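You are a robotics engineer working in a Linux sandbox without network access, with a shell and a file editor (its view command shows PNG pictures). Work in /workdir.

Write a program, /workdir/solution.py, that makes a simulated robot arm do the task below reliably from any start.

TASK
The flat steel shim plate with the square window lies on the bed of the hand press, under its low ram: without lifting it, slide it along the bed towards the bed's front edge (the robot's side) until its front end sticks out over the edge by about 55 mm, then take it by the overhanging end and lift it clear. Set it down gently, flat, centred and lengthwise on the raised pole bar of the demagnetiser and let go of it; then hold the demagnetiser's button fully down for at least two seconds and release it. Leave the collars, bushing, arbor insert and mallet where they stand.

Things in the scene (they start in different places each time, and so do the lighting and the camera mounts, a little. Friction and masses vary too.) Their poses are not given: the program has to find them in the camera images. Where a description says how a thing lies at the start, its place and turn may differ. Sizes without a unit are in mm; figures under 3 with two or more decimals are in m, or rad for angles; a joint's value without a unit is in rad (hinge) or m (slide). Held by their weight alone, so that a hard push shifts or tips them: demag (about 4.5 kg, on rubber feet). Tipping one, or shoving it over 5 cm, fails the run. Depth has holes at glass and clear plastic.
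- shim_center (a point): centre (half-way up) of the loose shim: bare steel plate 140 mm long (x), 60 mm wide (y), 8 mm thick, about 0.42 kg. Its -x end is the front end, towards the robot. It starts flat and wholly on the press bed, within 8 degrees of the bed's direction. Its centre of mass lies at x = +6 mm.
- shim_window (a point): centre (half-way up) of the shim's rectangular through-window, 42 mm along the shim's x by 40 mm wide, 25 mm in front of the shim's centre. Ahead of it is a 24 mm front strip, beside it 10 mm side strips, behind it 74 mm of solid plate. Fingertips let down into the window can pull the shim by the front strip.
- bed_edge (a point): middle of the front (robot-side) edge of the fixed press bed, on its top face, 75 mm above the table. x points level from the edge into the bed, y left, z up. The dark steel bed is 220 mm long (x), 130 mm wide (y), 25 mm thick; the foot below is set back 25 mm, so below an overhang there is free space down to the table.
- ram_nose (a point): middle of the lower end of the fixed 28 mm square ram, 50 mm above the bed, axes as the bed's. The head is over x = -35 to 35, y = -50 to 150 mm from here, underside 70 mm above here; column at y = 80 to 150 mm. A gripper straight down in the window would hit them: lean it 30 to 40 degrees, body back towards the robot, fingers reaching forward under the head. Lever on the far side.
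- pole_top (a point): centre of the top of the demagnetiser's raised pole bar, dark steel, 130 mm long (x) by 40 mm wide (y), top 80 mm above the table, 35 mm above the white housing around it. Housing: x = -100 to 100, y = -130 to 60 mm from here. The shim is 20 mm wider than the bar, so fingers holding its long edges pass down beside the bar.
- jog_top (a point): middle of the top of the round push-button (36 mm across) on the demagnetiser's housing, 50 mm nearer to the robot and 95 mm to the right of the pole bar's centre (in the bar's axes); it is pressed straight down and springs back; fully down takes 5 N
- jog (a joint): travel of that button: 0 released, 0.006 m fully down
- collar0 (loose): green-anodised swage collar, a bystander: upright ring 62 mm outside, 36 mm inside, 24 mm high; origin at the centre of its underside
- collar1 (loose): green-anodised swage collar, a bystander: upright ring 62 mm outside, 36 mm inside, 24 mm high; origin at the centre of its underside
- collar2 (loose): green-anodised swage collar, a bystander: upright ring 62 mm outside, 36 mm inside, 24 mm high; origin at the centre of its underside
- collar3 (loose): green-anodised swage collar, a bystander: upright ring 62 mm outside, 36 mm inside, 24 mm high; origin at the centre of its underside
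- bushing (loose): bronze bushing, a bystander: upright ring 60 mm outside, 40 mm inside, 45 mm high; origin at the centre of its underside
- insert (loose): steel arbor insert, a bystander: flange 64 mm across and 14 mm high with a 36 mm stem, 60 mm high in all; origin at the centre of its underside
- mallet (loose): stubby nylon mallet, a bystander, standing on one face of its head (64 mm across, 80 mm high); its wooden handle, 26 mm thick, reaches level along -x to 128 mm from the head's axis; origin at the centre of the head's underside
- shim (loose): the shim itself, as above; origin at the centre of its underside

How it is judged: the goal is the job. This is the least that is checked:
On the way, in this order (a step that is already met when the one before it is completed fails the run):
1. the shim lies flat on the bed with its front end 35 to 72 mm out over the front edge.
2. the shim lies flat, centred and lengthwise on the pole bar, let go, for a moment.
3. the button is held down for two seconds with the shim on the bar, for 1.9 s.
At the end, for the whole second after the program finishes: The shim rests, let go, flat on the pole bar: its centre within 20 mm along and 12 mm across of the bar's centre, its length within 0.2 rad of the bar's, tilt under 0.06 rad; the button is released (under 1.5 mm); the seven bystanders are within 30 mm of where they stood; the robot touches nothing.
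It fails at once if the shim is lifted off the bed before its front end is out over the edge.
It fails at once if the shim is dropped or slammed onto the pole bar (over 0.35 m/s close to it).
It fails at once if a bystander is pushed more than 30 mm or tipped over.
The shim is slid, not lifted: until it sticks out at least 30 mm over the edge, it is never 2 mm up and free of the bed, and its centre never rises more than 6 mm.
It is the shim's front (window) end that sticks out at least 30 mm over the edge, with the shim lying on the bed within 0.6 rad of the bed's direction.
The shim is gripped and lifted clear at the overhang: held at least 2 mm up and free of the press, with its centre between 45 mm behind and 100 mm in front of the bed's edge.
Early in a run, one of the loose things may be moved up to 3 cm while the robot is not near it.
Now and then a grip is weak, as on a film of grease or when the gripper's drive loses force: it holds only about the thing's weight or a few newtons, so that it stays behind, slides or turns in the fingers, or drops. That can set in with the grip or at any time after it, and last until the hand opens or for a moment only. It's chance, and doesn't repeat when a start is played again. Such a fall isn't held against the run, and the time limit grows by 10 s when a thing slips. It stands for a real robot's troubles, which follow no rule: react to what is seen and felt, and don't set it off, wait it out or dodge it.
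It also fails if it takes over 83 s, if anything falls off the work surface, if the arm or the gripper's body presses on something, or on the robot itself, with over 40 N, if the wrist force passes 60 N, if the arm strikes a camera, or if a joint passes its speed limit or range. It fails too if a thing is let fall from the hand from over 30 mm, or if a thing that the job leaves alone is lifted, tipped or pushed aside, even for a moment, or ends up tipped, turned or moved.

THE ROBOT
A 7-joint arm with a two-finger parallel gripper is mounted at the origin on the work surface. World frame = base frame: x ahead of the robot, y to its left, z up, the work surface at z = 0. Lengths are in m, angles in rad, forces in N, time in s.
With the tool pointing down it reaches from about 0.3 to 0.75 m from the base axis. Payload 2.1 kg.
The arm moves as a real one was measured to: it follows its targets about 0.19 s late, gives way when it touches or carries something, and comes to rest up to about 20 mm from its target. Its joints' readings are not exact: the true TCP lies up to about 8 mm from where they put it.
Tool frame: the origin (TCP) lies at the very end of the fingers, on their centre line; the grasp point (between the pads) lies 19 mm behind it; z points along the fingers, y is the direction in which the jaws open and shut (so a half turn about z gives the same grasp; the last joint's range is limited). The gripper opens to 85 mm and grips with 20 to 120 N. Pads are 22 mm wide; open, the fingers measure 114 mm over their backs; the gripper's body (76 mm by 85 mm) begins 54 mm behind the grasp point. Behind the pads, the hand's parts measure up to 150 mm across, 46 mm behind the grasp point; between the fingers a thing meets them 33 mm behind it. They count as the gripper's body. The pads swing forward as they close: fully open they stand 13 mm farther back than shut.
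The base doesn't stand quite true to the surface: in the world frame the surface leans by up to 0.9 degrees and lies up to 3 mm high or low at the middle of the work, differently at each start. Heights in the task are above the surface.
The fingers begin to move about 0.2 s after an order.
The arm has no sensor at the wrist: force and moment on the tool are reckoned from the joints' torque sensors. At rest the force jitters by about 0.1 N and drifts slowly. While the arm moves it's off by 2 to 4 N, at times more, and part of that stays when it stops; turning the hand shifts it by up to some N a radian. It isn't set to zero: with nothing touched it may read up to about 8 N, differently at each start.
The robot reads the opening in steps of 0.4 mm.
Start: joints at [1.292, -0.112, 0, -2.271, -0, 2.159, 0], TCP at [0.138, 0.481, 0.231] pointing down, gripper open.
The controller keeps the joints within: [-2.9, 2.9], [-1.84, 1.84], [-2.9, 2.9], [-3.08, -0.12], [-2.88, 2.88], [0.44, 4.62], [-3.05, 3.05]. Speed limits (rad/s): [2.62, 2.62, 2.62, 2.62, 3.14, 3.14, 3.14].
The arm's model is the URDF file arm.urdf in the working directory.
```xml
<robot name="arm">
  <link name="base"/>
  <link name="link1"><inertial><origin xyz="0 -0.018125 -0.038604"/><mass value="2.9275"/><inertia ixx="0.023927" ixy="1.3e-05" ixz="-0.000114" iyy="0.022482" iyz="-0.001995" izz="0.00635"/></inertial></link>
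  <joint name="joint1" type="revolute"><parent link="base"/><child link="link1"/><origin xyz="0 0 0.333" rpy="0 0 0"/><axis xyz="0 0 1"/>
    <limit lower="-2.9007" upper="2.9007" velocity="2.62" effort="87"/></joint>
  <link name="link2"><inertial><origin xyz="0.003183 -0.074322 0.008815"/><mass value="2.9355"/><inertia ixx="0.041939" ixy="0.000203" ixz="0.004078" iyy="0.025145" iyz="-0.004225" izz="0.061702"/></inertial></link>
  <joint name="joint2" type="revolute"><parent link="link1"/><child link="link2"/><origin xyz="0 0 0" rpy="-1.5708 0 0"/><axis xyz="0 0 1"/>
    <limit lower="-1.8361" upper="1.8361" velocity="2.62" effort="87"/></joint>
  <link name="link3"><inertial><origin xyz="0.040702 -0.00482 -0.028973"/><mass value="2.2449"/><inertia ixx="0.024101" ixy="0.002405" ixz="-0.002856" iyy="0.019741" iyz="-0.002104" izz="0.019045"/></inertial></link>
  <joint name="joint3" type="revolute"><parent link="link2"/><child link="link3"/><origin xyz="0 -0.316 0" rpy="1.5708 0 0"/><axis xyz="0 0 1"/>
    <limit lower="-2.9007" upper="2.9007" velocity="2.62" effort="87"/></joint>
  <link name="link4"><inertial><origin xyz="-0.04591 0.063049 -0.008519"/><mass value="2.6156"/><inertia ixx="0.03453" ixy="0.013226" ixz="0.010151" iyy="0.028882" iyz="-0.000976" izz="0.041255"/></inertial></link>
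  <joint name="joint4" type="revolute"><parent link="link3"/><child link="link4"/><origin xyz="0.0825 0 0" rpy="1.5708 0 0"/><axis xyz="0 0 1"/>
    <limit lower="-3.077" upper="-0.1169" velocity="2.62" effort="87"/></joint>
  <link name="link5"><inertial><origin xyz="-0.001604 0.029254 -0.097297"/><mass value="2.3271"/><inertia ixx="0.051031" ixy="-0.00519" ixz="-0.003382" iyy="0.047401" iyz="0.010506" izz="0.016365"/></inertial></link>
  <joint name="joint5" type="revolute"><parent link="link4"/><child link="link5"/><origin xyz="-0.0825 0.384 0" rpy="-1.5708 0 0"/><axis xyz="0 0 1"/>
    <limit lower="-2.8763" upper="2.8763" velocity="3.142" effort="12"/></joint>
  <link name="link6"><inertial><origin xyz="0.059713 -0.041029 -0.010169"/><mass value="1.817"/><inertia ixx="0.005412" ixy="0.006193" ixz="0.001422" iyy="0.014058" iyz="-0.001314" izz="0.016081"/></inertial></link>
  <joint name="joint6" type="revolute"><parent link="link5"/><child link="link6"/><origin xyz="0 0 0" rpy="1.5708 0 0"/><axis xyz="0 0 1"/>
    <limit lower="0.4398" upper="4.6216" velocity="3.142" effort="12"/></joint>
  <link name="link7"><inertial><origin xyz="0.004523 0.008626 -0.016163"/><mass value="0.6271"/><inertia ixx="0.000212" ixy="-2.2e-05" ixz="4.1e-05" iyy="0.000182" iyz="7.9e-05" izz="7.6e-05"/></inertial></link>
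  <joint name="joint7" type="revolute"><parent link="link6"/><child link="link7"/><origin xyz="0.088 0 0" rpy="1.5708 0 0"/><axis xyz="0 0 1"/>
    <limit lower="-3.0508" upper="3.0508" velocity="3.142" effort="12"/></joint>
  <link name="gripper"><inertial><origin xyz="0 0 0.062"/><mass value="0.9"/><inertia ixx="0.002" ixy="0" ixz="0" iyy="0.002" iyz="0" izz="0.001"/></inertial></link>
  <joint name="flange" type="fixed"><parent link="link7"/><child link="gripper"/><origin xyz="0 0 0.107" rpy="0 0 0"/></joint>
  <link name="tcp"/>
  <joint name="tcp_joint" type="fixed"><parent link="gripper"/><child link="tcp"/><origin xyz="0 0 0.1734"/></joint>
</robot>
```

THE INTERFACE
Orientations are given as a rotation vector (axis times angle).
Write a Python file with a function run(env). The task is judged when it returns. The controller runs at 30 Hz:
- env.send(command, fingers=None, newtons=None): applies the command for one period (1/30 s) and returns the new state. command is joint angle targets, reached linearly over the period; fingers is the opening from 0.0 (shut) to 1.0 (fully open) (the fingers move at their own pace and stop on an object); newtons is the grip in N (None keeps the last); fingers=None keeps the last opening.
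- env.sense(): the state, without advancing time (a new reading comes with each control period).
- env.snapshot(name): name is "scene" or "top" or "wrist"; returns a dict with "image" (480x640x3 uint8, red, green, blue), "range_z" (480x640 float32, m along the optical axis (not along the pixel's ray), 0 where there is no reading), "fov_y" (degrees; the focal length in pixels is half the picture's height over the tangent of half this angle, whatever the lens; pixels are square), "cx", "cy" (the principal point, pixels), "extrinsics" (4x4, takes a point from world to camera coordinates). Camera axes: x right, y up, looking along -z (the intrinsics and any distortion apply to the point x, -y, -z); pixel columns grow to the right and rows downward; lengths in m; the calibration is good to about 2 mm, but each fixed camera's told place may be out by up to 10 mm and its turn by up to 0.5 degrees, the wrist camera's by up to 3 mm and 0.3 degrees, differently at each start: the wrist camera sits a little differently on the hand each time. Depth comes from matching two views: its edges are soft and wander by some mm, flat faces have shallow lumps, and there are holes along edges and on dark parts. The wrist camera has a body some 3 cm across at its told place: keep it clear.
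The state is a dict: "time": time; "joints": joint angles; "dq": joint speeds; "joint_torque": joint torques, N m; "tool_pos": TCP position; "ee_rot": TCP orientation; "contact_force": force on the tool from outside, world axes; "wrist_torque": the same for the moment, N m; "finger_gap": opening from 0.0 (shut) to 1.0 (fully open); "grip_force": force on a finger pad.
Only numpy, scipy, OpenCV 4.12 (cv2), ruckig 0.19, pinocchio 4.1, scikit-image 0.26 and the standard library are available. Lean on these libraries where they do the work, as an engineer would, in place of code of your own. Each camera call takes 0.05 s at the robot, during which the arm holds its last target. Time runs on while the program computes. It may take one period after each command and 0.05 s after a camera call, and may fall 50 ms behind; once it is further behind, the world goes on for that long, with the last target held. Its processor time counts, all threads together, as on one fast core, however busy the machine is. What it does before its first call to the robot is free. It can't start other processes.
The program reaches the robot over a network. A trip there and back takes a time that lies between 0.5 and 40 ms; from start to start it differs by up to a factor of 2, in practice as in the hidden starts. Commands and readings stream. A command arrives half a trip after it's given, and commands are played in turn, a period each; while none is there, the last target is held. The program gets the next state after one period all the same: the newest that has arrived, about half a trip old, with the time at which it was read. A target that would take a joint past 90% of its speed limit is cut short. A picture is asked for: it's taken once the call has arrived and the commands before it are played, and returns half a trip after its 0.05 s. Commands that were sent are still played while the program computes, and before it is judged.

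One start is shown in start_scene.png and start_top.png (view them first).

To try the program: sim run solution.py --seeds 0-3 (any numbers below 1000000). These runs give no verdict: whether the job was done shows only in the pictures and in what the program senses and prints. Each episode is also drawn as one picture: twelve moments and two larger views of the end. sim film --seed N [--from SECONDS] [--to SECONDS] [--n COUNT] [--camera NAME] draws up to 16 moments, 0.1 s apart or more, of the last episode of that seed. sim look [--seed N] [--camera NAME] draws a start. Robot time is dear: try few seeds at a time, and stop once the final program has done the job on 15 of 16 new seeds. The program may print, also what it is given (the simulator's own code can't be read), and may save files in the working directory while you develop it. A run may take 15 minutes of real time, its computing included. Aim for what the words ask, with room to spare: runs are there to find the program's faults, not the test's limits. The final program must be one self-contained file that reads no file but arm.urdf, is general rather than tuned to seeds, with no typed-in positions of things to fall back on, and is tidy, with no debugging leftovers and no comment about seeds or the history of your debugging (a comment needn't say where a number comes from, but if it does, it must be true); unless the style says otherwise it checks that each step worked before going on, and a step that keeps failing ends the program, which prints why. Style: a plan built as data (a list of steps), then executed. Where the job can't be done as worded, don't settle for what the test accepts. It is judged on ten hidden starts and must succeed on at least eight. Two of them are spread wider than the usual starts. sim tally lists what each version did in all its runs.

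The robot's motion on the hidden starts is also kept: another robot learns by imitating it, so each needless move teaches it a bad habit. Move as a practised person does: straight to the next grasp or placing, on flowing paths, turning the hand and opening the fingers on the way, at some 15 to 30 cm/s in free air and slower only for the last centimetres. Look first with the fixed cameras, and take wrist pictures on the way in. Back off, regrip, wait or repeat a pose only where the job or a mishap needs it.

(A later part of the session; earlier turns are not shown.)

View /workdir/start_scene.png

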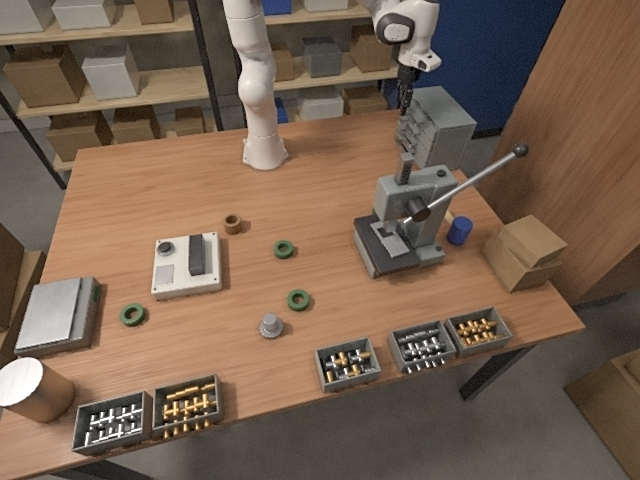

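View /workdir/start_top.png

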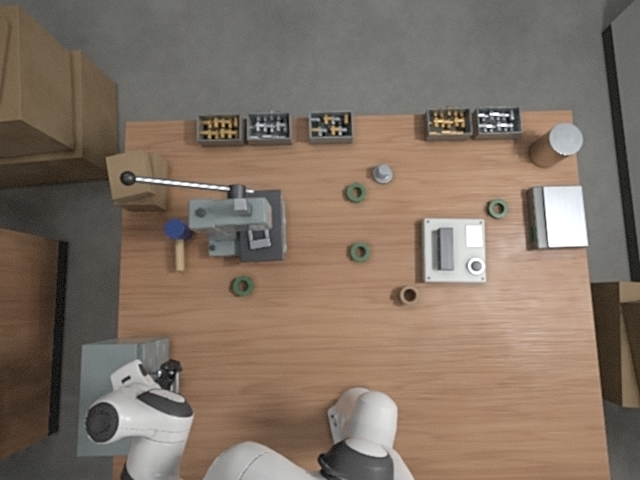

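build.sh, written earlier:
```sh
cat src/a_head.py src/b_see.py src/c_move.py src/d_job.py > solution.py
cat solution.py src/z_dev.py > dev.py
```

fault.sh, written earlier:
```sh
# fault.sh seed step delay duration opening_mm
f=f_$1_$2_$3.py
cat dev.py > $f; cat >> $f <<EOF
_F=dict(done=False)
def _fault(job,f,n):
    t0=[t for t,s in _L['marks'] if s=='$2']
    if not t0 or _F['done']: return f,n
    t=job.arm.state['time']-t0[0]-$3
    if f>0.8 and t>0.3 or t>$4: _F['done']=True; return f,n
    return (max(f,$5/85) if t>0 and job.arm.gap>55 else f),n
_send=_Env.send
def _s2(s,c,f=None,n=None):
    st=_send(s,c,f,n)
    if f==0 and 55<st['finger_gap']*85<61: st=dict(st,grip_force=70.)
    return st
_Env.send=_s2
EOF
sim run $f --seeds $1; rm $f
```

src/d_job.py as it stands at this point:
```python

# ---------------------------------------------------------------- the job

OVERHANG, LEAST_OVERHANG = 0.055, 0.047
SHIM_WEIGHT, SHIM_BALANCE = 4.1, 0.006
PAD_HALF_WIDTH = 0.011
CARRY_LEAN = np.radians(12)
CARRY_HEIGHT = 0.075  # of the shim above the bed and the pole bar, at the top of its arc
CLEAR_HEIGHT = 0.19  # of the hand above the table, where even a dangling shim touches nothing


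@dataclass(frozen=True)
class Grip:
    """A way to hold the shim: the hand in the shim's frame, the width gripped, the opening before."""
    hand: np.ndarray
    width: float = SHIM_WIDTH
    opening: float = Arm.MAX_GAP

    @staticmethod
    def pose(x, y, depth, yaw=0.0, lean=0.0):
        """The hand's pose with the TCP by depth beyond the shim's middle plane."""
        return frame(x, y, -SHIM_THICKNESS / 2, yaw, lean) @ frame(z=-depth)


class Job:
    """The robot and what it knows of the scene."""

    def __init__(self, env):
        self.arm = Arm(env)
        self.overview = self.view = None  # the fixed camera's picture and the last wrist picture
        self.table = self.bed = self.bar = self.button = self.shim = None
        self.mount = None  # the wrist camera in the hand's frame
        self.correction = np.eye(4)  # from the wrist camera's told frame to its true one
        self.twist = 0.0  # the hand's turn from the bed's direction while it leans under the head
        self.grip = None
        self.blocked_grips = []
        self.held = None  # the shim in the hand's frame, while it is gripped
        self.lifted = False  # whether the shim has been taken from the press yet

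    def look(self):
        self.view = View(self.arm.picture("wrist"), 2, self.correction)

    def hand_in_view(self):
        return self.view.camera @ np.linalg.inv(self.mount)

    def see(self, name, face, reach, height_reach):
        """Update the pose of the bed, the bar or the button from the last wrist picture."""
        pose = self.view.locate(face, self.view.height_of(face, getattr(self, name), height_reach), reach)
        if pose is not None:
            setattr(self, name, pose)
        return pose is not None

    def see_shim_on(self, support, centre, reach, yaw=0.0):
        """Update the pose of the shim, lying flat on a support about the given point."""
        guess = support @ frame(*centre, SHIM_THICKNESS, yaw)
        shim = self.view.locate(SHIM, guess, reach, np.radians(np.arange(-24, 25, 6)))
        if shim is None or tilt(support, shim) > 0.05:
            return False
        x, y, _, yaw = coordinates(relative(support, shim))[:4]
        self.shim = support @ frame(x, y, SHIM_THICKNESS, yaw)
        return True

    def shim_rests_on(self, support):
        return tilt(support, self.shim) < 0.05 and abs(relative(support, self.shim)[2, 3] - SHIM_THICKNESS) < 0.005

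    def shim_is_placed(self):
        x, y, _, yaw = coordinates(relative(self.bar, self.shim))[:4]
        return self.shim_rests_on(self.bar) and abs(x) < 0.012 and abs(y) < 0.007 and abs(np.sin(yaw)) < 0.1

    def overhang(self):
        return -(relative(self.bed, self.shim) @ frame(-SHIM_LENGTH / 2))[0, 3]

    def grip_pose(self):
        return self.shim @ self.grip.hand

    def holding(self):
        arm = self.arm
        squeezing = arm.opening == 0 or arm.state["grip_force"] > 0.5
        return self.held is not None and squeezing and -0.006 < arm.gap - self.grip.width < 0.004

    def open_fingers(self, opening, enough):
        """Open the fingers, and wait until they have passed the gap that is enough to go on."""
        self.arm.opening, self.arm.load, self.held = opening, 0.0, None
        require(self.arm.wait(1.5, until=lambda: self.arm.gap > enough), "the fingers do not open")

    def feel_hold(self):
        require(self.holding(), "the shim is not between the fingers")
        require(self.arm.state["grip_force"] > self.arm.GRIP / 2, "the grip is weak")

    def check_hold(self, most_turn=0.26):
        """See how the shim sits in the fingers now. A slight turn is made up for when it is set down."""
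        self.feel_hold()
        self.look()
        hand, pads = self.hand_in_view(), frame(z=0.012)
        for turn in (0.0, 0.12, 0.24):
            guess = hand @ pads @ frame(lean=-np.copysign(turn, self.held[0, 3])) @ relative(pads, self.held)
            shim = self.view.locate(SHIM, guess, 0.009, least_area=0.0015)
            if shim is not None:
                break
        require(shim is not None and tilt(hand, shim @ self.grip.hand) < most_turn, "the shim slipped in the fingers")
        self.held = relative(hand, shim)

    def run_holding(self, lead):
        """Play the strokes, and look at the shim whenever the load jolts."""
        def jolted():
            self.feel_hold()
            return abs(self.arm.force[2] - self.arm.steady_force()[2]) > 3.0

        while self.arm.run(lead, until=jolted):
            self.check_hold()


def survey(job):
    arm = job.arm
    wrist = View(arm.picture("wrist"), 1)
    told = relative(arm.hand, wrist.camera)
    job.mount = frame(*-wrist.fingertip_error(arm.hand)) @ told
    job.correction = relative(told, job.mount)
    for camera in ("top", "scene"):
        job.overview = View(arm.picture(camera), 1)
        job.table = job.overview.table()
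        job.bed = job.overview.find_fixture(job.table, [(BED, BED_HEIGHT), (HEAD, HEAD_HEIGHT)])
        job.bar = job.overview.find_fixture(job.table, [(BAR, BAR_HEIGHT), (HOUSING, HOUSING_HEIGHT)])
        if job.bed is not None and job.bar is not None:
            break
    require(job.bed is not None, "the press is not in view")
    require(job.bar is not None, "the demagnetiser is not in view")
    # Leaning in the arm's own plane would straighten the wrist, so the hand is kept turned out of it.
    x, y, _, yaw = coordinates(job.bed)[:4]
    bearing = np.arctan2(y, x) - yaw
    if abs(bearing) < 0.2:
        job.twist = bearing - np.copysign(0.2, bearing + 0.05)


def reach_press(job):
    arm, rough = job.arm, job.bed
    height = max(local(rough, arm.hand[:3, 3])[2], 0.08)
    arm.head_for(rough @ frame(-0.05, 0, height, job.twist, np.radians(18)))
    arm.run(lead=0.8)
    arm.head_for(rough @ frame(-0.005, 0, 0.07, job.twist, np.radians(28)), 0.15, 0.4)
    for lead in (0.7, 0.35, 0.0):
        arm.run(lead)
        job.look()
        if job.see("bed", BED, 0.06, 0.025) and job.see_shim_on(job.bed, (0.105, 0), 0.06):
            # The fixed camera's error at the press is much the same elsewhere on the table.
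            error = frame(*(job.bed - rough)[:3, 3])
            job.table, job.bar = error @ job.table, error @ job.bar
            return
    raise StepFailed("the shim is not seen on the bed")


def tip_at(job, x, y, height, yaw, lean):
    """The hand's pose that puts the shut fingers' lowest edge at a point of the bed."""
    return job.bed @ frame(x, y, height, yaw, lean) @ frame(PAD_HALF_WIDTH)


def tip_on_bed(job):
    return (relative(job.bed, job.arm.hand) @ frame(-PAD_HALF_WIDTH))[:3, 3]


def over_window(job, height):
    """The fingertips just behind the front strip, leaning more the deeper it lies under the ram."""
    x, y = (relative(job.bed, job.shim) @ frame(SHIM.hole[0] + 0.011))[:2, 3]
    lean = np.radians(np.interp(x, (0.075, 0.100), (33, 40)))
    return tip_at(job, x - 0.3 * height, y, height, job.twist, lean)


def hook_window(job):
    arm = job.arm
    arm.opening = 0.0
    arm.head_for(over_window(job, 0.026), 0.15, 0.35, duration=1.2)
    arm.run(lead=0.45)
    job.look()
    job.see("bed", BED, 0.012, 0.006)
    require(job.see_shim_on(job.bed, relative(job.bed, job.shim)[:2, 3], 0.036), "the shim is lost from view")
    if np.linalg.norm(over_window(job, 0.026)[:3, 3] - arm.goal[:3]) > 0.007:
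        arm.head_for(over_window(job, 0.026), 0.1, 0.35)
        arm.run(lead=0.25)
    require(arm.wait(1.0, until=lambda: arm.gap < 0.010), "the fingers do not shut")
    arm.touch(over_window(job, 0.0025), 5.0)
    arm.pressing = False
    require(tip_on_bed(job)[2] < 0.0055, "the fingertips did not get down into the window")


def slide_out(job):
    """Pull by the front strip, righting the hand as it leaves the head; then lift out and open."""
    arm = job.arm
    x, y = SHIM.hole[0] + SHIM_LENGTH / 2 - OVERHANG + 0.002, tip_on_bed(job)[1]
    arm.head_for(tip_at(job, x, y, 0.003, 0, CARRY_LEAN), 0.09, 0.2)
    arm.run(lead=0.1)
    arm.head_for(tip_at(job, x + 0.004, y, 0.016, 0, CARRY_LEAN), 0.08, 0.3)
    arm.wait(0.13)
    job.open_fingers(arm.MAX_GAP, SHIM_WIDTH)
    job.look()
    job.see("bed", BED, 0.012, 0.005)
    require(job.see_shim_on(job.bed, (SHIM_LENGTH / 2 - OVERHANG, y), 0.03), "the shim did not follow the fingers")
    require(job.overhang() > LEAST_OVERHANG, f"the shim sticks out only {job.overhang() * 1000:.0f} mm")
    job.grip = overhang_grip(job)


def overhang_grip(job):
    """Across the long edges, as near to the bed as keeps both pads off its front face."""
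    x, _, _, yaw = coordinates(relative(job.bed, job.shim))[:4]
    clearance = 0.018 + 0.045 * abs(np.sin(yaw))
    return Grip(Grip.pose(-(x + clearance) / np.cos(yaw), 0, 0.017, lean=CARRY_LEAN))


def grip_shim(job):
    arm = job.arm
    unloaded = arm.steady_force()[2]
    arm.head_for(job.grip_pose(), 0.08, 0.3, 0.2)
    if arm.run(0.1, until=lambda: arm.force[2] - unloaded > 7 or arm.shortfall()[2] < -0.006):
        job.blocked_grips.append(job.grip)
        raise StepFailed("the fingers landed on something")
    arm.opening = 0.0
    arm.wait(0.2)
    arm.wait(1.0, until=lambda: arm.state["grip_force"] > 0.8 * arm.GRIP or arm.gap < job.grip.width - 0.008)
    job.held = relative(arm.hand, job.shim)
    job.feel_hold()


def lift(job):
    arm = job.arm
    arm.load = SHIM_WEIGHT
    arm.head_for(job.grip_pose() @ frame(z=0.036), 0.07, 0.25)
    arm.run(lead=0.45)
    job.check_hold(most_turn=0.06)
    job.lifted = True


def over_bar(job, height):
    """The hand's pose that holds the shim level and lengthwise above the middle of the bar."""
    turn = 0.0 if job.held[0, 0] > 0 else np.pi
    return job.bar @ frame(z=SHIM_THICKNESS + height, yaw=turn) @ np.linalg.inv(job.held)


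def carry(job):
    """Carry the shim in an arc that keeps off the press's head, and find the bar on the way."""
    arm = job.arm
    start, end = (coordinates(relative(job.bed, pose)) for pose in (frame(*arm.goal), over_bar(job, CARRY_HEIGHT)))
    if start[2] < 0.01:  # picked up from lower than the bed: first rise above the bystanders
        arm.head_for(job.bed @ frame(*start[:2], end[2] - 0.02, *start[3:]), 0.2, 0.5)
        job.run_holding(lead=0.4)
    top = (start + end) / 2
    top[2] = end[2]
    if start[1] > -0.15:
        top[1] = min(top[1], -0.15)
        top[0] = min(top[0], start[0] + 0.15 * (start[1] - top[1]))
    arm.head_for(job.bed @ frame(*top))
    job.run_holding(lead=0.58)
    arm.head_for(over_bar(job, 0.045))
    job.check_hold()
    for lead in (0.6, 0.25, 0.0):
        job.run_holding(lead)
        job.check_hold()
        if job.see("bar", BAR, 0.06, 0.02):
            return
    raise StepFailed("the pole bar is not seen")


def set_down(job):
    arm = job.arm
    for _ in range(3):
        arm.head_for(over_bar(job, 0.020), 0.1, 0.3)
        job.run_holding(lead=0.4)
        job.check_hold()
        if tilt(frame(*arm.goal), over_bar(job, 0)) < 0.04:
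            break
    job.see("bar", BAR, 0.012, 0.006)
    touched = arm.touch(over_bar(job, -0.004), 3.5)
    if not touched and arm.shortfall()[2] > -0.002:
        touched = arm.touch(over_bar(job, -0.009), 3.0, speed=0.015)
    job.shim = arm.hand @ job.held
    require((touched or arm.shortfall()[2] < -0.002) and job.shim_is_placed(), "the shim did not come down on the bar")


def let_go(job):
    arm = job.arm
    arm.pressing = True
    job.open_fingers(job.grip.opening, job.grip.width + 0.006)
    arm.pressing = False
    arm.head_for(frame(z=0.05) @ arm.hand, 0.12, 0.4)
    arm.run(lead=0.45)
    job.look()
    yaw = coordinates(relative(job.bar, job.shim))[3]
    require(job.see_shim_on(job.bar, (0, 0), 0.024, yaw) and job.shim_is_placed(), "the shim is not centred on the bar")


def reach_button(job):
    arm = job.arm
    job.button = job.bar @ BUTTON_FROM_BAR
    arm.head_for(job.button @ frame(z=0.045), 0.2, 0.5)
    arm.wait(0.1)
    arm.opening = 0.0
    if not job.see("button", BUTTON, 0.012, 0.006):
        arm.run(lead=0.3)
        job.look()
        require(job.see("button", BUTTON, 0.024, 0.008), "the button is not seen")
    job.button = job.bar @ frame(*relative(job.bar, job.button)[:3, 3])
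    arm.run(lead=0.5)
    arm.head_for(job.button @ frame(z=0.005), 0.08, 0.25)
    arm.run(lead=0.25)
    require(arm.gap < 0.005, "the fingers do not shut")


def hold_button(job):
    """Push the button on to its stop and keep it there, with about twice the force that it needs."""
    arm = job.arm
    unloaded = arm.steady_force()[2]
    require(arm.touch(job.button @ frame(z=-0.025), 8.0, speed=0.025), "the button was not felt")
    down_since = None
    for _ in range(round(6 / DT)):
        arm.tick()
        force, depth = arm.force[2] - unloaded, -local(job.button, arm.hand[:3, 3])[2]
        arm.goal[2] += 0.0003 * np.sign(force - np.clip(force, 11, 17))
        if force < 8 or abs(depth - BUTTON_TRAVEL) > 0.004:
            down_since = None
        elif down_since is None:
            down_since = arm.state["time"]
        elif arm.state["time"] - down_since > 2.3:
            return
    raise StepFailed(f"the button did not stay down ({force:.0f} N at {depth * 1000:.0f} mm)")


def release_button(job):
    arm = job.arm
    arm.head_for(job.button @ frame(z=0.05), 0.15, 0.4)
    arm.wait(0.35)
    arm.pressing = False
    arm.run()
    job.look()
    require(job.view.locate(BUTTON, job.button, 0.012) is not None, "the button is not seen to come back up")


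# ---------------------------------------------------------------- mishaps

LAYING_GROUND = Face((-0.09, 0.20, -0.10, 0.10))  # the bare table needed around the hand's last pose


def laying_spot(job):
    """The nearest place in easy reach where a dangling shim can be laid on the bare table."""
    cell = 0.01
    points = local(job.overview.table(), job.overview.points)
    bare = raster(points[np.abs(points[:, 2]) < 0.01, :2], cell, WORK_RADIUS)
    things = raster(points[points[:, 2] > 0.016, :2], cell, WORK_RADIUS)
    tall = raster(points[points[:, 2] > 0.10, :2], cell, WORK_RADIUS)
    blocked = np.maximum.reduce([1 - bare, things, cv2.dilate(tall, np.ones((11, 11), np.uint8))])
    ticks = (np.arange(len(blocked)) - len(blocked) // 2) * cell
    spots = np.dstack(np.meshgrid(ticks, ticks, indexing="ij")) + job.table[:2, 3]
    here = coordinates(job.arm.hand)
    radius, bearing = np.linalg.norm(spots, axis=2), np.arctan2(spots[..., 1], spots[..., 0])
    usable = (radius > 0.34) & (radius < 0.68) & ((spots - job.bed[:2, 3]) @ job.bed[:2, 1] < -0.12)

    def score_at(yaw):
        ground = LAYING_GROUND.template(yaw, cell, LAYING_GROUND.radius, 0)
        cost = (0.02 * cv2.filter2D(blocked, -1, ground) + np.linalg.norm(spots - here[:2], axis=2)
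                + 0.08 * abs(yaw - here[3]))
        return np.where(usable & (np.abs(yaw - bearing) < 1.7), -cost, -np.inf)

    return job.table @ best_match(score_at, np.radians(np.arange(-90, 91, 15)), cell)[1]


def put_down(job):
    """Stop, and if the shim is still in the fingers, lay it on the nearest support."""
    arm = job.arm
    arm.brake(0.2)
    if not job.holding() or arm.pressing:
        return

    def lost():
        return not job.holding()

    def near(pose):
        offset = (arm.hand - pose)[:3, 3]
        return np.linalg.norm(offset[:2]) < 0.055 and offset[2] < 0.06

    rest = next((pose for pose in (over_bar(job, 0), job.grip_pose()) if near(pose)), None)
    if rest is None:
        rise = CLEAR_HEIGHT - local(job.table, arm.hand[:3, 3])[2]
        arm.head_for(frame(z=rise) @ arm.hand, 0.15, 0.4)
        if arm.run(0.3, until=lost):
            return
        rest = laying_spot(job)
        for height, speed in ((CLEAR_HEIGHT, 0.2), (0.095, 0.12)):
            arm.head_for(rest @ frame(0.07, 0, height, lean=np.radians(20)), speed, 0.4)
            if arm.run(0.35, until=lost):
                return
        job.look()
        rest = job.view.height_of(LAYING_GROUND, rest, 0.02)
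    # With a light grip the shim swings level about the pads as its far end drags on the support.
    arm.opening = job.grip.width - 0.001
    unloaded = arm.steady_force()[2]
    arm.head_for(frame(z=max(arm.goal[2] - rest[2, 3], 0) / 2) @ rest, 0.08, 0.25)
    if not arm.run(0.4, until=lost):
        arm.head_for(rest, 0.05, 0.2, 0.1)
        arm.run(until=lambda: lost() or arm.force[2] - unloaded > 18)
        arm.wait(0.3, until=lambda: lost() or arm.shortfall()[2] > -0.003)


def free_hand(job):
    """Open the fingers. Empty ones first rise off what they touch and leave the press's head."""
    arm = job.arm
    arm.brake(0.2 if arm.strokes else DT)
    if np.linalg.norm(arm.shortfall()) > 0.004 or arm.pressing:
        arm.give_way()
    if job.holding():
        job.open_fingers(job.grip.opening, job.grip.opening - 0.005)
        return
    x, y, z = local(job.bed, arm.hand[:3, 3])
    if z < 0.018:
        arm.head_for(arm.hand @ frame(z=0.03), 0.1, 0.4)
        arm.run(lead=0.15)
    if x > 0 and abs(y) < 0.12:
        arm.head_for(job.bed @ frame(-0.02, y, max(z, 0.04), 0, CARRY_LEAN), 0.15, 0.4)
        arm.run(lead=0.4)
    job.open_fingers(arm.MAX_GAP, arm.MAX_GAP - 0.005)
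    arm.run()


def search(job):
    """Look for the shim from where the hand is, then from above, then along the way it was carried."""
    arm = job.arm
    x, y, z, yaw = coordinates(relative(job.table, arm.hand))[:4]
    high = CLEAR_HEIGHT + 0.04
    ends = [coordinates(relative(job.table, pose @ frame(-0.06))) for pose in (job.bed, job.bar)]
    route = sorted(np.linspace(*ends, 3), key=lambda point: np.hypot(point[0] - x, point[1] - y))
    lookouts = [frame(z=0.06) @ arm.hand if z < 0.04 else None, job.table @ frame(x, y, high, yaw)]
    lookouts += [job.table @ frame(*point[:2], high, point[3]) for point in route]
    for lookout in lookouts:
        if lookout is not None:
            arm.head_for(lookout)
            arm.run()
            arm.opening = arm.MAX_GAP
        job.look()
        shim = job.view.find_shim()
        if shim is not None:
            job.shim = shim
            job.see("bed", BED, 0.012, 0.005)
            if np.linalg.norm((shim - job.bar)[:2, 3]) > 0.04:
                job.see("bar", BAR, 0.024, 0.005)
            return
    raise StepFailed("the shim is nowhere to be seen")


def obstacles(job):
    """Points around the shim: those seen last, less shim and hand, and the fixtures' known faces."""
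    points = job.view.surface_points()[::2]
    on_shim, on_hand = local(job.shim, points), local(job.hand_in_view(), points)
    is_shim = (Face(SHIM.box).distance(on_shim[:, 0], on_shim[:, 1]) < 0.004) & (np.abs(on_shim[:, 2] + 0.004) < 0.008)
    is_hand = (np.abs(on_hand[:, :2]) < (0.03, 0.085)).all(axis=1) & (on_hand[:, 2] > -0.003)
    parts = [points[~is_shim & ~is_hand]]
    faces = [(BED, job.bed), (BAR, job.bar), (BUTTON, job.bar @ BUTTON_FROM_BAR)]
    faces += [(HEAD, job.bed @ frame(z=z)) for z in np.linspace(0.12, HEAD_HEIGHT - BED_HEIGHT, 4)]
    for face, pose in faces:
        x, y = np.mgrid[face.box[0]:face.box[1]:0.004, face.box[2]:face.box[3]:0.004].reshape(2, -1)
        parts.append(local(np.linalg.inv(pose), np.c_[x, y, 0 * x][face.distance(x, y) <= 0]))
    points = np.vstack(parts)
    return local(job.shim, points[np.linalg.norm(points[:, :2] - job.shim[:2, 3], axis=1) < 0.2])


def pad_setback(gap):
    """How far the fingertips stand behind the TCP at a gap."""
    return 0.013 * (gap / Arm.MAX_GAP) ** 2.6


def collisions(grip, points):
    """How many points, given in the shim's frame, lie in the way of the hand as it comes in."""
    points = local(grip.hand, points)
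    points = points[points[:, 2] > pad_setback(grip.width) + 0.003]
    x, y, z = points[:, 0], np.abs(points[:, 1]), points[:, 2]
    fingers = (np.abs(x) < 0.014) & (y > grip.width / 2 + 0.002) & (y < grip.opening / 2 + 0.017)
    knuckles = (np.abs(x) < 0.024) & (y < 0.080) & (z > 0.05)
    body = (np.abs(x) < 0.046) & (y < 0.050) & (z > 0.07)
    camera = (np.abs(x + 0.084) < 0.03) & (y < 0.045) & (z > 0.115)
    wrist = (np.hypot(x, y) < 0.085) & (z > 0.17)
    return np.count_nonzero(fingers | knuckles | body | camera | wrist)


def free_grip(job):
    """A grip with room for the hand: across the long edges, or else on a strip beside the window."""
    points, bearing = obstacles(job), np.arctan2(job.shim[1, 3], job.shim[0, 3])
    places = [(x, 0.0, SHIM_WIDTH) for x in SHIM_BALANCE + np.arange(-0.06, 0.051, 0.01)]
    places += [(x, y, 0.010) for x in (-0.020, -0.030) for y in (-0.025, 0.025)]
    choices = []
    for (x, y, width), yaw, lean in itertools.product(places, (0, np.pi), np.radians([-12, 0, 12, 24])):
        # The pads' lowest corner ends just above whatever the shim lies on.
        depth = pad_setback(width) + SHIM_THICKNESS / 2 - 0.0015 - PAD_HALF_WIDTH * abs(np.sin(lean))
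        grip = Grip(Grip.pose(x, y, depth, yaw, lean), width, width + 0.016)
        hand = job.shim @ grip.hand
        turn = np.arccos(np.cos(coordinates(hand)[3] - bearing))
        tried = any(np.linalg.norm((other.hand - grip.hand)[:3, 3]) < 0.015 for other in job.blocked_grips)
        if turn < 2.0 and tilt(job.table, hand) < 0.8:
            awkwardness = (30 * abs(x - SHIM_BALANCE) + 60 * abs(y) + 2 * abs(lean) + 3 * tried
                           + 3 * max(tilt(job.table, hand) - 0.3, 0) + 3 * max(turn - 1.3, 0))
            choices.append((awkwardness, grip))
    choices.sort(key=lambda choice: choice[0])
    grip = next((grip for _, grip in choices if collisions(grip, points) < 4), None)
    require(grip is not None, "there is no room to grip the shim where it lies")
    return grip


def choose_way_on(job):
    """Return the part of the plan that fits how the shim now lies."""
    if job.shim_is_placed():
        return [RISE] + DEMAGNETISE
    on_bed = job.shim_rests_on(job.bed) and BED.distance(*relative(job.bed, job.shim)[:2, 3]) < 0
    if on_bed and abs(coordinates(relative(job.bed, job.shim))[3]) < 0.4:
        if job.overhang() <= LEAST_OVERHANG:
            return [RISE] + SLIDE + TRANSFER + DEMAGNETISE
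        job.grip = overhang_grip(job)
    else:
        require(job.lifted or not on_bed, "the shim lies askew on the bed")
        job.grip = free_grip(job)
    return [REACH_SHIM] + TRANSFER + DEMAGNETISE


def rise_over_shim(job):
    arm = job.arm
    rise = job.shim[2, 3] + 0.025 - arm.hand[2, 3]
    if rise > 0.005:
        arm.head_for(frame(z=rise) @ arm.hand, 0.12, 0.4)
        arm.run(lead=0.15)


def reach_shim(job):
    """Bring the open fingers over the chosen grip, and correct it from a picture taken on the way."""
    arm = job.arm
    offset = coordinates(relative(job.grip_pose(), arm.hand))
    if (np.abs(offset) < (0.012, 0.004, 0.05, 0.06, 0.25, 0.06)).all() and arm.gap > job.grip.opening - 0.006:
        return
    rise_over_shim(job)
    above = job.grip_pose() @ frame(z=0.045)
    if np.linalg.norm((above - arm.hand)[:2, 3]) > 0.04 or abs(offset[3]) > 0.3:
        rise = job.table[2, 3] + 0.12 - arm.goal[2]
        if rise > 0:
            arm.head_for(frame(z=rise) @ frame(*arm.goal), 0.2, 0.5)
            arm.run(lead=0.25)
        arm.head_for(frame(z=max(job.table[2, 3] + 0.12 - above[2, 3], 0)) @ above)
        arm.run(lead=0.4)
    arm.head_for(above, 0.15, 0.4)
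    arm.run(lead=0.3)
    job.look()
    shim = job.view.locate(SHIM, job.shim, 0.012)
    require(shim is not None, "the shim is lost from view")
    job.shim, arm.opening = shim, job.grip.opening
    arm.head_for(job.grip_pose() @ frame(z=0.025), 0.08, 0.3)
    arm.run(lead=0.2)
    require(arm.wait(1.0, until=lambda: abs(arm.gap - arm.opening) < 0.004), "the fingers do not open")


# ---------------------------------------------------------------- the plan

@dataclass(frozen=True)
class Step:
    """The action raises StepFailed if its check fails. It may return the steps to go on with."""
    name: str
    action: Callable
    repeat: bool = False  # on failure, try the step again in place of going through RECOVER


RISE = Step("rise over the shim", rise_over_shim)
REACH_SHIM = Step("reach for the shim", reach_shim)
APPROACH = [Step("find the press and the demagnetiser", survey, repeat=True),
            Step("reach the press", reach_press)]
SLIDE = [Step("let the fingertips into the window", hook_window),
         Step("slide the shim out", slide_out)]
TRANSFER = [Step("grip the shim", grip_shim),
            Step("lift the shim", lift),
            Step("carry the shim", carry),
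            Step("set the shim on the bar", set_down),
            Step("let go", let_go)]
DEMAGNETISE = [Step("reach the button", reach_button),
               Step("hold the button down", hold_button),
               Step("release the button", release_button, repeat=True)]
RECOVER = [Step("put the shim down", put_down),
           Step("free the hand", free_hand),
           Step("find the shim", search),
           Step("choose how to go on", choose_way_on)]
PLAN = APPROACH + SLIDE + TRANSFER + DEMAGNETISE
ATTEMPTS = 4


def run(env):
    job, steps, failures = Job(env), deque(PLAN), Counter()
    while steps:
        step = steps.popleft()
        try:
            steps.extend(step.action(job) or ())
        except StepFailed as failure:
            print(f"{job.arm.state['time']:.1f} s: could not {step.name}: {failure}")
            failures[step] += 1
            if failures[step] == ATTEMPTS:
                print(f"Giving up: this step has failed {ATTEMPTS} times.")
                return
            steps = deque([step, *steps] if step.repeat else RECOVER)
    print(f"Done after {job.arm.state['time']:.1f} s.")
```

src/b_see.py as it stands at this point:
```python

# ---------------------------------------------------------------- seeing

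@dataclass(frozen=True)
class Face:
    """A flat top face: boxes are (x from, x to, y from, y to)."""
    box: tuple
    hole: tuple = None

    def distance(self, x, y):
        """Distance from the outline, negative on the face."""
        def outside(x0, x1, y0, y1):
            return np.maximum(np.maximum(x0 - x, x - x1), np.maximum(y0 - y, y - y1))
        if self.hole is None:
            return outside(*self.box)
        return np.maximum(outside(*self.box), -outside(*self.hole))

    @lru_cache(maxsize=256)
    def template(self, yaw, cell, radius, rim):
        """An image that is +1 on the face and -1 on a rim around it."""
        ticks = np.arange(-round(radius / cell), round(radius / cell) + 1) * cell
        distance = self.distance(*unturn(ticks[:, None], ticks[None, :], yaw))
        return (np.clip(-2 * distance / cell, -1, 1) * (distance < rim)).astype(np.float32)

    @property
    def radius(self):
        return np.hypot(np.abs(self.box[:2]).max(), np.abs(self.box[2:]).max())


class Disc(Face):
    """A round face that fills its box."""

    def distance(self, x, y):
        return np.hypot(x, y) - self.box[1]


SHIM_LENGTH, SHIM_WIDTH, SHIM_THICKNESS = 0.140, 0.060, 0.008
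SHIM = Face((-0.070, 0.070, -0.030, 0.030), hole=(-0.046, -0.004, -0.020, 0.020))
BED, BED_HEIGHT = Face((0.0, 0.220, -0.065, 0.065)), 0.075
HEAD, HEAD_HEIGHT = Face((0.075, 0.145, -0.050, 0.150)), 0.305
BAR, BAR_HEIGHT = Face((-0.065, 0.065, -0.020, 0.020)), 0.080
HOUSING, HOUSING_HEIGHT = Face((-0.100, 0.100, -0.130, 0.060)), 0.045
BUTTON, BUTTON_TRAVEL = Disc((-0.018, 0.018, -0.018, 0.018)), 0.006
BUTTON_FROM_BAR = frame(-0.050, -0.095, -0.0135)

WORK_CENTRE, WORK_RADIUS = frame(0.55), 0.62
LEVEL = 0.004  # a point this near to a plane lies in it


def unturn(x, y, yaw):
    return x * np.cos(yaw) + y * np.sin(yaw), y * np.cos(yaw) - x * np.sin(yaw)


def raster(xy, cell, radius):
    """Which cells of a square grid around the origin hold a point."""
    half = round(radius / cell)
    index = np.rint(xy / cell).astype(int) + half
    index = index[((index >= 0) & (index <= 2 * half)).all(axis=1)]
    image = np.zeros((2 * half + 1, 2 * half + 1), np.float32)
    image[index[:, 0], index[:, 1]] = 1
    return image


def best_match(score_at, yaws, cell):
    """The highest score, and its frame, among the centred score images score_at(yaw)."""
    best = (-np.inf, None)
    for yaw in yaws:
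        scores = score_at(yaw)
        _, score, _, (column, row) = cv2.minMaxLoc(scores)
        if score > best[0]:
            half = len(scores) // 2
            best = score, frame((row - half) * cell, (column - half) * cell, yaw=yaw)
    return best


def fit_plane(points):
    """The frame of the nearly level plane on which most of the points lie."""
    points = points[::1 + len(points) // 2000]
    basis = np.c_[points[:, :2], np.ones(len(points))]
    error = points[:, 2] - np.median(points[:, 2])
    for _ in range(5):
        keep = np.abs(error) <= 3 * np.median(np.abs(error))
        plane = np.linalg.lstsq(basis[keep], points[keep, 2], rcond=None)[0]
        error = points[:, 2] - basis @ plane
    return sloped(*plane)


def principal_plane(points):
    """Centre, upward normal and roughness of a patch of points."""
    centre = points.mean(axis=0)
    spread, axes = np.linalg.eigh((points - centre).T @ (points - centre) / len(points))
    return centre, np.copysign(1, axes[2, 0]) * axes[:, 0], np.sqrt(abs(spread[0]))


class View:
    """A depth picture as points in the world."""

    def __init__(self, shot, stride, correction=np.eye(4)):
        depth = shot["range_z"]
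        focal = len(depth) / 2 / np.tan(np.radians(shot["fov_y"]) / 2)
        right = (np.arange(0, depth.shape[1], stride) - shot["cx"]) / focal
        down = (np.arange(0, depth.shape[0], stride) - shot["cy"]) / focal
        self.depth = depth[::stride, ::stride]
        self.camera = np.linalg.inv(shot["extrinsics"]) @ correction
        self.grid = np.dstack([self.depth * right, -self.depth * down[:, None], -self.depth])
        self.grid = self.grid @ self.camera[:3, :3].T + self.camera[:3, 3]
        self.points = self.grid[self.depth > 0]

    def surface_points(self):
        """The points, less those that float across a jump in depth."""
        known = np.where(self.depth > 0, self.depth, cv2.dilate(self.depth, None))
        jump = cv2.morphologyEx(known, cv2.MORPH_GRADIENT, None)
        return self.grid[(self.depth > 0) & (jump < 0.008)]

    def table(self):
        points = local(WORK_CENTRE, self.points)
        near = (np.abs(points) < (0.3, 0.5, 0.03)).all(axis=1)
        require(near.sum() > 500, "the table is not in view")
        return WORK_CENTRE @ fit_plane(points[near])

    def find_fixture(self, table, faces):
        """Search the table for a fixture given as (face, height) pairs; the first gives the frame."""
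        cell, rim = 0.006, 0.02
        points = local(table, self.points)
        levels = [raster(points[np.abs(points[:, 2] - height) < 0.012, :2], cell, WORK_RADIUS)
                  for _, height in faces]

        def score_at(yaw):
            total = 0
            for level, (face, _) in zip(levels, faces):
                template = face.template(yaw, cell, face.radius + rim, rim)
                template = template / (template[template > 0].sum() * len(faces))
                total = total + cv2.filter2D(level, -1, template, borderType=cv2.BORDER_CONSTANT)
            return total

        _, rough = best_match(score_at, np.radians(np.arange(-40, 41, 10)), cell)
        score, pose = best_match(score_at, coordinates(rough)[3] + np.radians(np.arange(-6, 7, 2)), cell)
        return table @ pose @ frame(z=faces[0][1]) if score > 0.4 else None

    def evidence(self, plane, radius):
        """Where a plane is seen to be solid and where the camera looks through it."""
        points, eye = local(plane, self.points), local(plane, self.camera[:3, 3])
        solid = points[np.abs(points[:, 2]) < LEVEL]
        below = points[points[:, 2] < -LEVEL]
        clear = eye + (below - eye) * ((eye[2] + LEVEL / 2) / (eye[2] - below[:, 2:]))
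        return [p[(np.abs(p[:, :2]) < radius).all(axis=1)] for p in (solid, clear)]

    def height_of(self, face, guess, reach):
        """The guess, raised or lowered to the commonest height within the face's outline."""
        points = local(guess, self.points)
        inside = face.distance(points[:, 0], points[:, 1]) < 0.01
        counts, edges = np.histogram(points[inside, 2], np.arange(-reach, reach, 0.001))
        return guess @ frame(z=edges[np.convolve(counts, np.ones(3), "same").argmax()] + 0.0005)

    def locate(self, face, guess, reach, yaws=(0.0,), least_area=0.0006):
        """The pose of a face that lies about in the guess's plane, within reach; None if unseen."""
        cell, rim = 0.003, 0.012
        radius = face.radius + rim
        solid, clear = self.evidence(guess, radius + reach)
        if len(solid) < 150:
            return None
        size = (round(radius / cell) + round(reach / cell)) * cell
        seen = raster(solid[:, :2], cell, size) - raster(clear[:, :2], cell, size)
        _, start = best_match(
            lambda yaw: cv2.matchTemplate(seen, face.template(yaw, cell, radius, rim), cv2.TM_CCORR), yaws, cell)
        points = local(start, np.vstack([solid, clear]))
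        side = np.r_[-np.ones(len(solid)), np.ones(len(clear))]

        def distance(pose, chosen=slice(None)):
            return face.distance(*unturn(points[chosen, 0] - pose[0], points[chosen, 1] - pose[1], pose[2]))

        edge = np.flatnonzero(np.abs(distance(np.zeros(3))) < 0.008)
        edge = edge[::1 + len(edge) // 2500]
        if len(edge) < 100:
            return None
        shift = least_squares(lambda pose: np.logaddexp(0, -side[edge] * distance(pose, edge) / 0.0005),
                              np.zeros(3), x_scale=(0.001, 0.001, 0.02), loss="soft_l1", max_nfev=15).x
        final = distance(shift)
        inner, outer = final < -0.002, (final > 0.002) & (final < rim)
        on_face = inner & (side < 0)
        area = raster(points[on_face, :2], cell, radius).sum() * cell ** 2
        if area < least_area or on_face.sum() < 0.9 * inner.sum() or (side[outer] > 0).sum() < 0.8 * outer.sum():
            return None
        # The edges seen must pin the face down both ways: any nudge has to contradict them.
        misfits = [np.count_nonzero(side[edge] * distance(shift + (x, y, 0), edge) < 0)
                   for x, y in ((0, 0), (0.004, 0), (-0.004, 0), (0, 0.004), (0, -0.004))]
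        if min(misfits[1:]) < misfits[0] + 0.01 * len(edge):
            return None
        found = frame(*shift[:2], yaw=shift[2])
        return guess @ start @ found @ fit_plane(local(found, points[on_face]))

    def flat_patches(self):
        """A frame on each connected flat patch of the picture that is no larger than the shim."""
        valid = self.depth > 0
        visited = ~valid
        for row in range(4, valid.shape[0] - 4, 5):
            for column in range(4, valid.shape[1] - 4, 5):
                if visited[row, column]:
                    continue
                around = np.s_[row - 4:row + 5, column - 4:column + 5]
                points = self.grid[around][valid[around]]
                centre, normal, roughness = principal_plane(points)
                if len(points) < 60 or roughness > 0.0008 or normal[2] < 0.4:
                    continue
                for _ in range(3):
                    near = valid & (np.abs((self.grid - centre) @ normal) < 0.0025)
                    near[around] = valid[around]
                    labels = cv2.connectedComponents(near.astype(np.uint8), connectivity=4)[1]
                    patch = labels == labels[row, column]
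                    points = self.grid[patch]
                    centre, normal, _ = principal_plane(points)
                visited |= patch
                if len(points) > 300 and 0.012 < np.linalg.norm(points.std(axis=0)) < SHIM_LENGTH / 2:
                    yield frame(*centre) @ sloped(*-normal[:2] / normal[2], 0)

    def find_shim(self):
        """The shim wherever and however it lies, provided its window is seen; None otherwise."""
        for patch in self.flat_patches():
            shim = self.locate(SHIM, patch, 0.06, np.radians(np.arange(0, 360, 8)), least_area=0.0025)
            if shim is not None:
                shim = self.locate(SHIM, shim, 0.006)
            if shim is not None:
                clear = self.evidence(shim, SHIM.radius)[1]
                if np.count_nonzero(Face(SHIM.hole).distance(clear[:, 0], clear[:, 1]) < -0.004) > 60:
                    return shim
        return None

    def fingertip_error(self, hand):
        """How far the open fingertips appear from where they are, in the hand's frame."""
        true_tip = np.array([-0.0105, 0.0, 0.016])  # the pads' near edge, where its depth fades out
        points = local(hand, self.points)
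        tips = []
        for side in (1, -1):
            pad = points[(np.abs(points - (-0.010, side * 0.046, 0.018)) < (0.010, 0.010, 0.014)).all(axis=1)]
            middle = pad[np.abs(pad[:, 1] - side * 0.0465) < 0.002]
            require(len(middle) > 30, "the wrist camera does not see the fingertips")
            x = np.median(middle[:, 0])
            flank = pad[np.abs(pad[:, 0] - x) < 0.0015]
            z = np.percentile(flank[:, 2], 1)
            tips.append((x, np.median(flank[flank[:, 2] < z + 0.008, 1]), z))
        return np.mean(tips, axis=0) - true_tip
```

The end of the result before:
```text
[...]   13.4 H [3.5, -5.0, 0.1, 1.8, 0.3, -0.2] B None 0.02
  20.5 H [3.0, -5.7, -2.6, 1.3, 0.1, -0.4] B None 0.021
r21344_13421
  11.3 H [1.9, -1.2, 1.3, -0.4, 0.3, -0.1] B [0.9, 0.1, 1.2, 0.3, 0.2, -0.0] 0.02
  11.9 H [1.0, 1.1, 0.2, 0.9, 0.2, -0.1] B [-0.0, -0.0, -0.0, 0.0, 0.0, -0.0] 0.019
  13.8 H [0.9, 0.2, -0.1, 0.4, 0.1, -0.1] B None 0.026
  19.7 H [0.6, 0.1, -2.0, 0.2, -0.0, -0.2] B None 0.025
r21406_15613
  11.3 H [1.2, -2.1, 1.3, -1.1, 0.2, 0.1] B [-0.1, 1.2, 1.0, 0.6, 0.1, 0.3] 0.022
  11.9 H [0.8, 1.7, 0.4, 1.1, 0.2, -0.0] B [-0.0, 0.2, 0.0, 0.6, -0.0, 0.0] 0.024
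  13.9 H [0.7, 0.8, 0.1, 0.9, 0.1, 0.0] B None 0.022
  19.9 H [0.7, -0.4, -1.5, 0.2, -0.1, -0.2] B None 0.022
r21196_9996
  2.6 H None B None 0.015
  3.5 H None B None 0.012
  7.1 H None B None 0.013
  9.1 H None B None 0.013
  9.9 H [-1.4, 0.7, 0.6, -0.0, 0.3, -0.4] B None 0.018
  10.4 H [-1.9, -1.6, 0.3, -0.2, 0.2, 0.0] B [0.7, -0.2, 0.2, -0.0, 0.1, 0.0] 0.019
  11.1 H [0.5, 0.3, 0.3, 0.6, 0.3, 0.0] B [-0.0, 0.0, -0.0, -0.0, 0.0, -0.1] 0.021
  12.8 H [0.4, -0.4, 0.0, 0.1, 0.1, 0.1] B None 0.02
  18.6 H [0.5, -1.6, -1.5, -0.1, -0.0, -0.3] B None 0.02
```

```bash
cd /workdir; python - <<'E'
s=open('src/d_job.py').read()
a=s.index("    def see(self");b=s.index("    def see_shim_on")
s=s[:a]+'''    def see_bed(self, reach, height_reach):
        """Update the bed's pose from the last wrist picture."""
        bed = self.view.refit(BED, self.bed, reach, height_reach)
        if bed is not None:
            self.bed = bed
        return bed is not None

    def see_bar(self, reach, height_reach):
        """Update the pole bar's pose from its housing, which the shim does not hide."""
        rise = BAR_HEIGHT - HOUSING_HEIGHT
        housing = self.view.refit(HOUSING, self.bar @ frame(z=-rise), reach, height_reach)
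        if housing is not None:
            self.bar = housing @ frame(z=rise)
        return housing is not None

'''+s[b:]
s=s.replace('''            job.see("bed", BED, 0.012, 0.005)
            if np.linalg.norm((shim - job.bar)[:2, 3]) > 0.04:
                job.see("bar", BAR, 0.024, 0.005)
''','''            job.see_bed(0.012, 0.005)
            job.see_bar(0.045, 0.015)
''')
s=s.replace('job.see("bed", BED, ','job.see_bed(').replace('job.see("bar", BAR, ','job.see_bar(')
s=s.replace('''    yaw = coordinates(relative(job.bar, job.shim))[3]
    require(job.see_shim_on''','''    job.see_bar(0.024, 0.006)
    yaw = coordinates(relative(job.bar, job.shim))[3]
    require(job.see_shim_on''')
a=s.index("def reach_button");b=s.index("    arm.run(lead=0.5)\n    arm.head_for(job.button")
s=s[:a]+'''def reach_button(job):
    arm = job.arm
    expected = job.bar @ BUTTON_FROM_BAR
    arm.head_for(expected @ frame(z=0.045), 0.2, 0.5)
    arm.wait(0.1)
    arm.opening = 0.0
    seen = job.view.refit(BUTTON, expected, 0.012, 0.006)
    if seen is None:
        arm.run(lead=0.3)
        job.look()
        seen = job.view.refit(BUTTON, expected, 0.024, 0.008)
    require(seen is not None, "the button is not seen")
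    job.button = expected @ frame(*relative(expected, seen)[:3, 3])
'''+s[b:]
s=s.replace("""            return abs(self.arm.force[2] - self.arm.steady_force()[2]) > 3.0

        while self.arm.run""","""            require(np.linalg.norm(arm.force - arm.unloaded) < 10, "the shim struck something")
            change = arm.force - arm.steady_force()
            return abs(change[2]) > 3.0 or np.linalg.norm(change) > 5.0

        while arm.run""").replace('''jolts."""
        def jolted''','''jolts."""
        arm = self.arm

        def jolted''')
a=s.index("    def near(pose)");b=s.index("    if rest is None:")
s=s[:a]+'''    def above(pose, width):
        return (np.abs(local(pose, arm.hand[:3, 3])) < (0.04, width, 0.06)).all()

    supports = ((over_bar(job, 0), 0.012), (job.grip_pose(), 0.05))
    rest = next((pose for pose, width in supports if above(pose, width)), None)
'''+s[b:]
s=s.replace("""    if not job.holding() or arm.pressing:
        return
""","""    if not job.holding() or arm.pressing:
        return
    if np.linalg.norm(arm.force - arm.unloaded) > 10:
        arm.give_way()
""")
s=s.replace("(np.abs(x) < 0.014) & (y > grip.width / 2 + 0.002) & (y < grip.opening / 2 + 0.017)","(np.abs(x) < 0.016) & (y > grip.width / 2 + 0.002) & (y < grip.opening / 2 + 0.019)")
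open('src/d_job.py','w').write(s)
s=open('src/b_see.py').read()
s=s.replace('''    def flat_patches''','''    def refit(self, face, guess, reach, height_reach):
        """The pose of a level face whose place, height and turn are known roughly; None if unseen."""
        return self.locate(face, self.height_of(face, guess, height_reach), reach, (0.0, -0.06, 0.06))

    def flat_patches''')
open('src/b_see.py','w').write(s)
E
sh build.sh; (sh fault.sh 10 carry 1.4 99 59.65 > o1 &  sh fault.sh 12 carry 1.2 99 59.65 > o2 & sh fault.sh 13 carry 0.0 99 59.65 >o3 & sh fault.sh 14 carry 0.7 0.07 59.65 >o4 & wait); cat o1 o2 o3 o4
```

```text
seed 10: ran (23.02 s, 1.39 s of it while the program computed)
  peaks (forces smoothed over 0.04 s; joint_speed as a share of its limit): {'wrist_N': 13.97, 'joint_speed': 0.44}
  printed:
      bed [486.2, 255.7, 77.9, -6.1, -0.3, 0.2] shim [113.5, -9.4, 8.0, 4.9] tip [ 78.3 -12.5   1.8] twist 0.0
      overhang 54.7 [15.3, -13.7, 8.0, 1.4]
    10.9 s: could not set the shim on the bar: the shim slipped in the fingers
      shim [623.4, -119.9, 88.3, -4.2, -0.3, -0.9] grip ([-30.9, 0.0, -20.6, 0.0, 12.0, -0.0], 0.06)
      button [-50.3, -94.9, -13.1] tcp [0.3, -0.0, -7.2]
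    Done after 21.6 s.
    data/r21734_29226.pkl
seed 10 drawn, picture: /workdir/pics/film_30_10.png
1 run
seed 12: ran (34.3 s, 0.79 s of it while the program computed)
  peaks (forces smoothed over 0.04 s; joint_speed as a share of its limit): {'wrist_N': 21.93, 'joint_speed': 0.43}
  printed:
      bed [399.6, 361.6, 72.8, -5.5, 1.0, -0.2] shim [109.1, -7.0, 8.0, -5.9] tip [73.7 -3.2  2.4] twist 0.0
      overhang 53.8 [16.2, -3.0, 8.0, -0.7]
    10.5 s: could not carry the shim: the shim slipped in the fingers
      shim [356.1, 10.7, 5.6, 176.3, -1.2, 1.3] grip ([6.0, 0.0, -11.8, 180.0, 0.0, 0.0], 0.06)
    17.5 s: could not lift the shim: the shim slipped in the fingers
      shim [356.6, 14.9, 7.5, 176.6, -1.1, 0.9] grip ([6.0, 0.0, -11.8, 180.0, 0.0, 0.0], 0.06)
      bar [547.6, -129.4, 83.2, 0.6, 1.1, -1.5] shim [0.1, -0.8, 8.0, -179.7]
      button [-50.9, -94.6, -13.2] tcp [0.0, -0.5, -6.5]
    Done after 32.9 s.
    data/r21751_29221.pkl
seed 12 drawn, picture: /workdir/pics/film_29_12.png
1 run
seed 13: ran (28.72 s, 0.8 s of it while the program computed)
  peaks (forces smoothed over 0.04 s; joint_speed as a share of its limit): {'wrist_N': 15.21, 'joint_speed': 0.42}
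  printed:
      bed [486.7, 260.0, 77.0, -3.8, -0.3, 0.5] shim [100.8, 10.7, 8.0, -7.6] tip [65.5 15.4  2.2] twist 0.0
      overhang 54.9 [15.1, 16.3, 8.0, -0.9]
    9.7 s: could not carry the shim: the shim slipped in the fingers
      shim [360.1, 62.5, 10.5, -167.9, 0.0, 0.4] grip ([6.0, 0.0, -11.8, 180.0, 0.0, 0.0], 0.06)
      bar [483.1, -184.7, 81.1, 6.8, -0.3, -0.5] shim [-0.3, 0.1, 8.0, -179.1]
      button [-50.7, -94.6, -13.3] tcp [0.2, -0.3, -7.4]
    Done after 27.3 s.
    data/r21739_29215.pkl
seed 13 drawn, picture: /workdir/pics/film_27_13.png
1 run
seed 14: ran (34.98 s, 0.42 s of it while the program computed)
  peaks (forces smoothed over 0.04 s; joint_speed as a share of its limit): {'wrist_N': 13.55, 'joint_speed': 0.62}
  printed:
      bed [472.1, 81.2, 74.3, 6.3, 0.3, -0.4] shim [117.2, 1.1, 8.0, 3.2] tip [82.  -1.1  2.1] twist -0.11
      overhang 56.2 [13.8, -4.1, 8.0, 0.3]
    11.2 s: could not carry the shim: the shim slipped in the fingers
      shim [338.4, -360.9, 9.6, -0.4, 0.2, -1.2] grip ([6.0, 0.0, -11.8, 0.0, 0.0, 0.0], 0.06)
      bar [636.3, -283.7, 84.8, -10.0, 1.0, -1.5] shim [0.1, -0.4, 8.0, 0.2]
      button [-52.0, -95.2, -13.5] tcp [0.1, 0.2, -7.9]
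    Done after 33.6 s.
    data/r21747_29217.pkl
seed 14 drawn, picture: /workdir/pics/film_28_14.png
1 run
```

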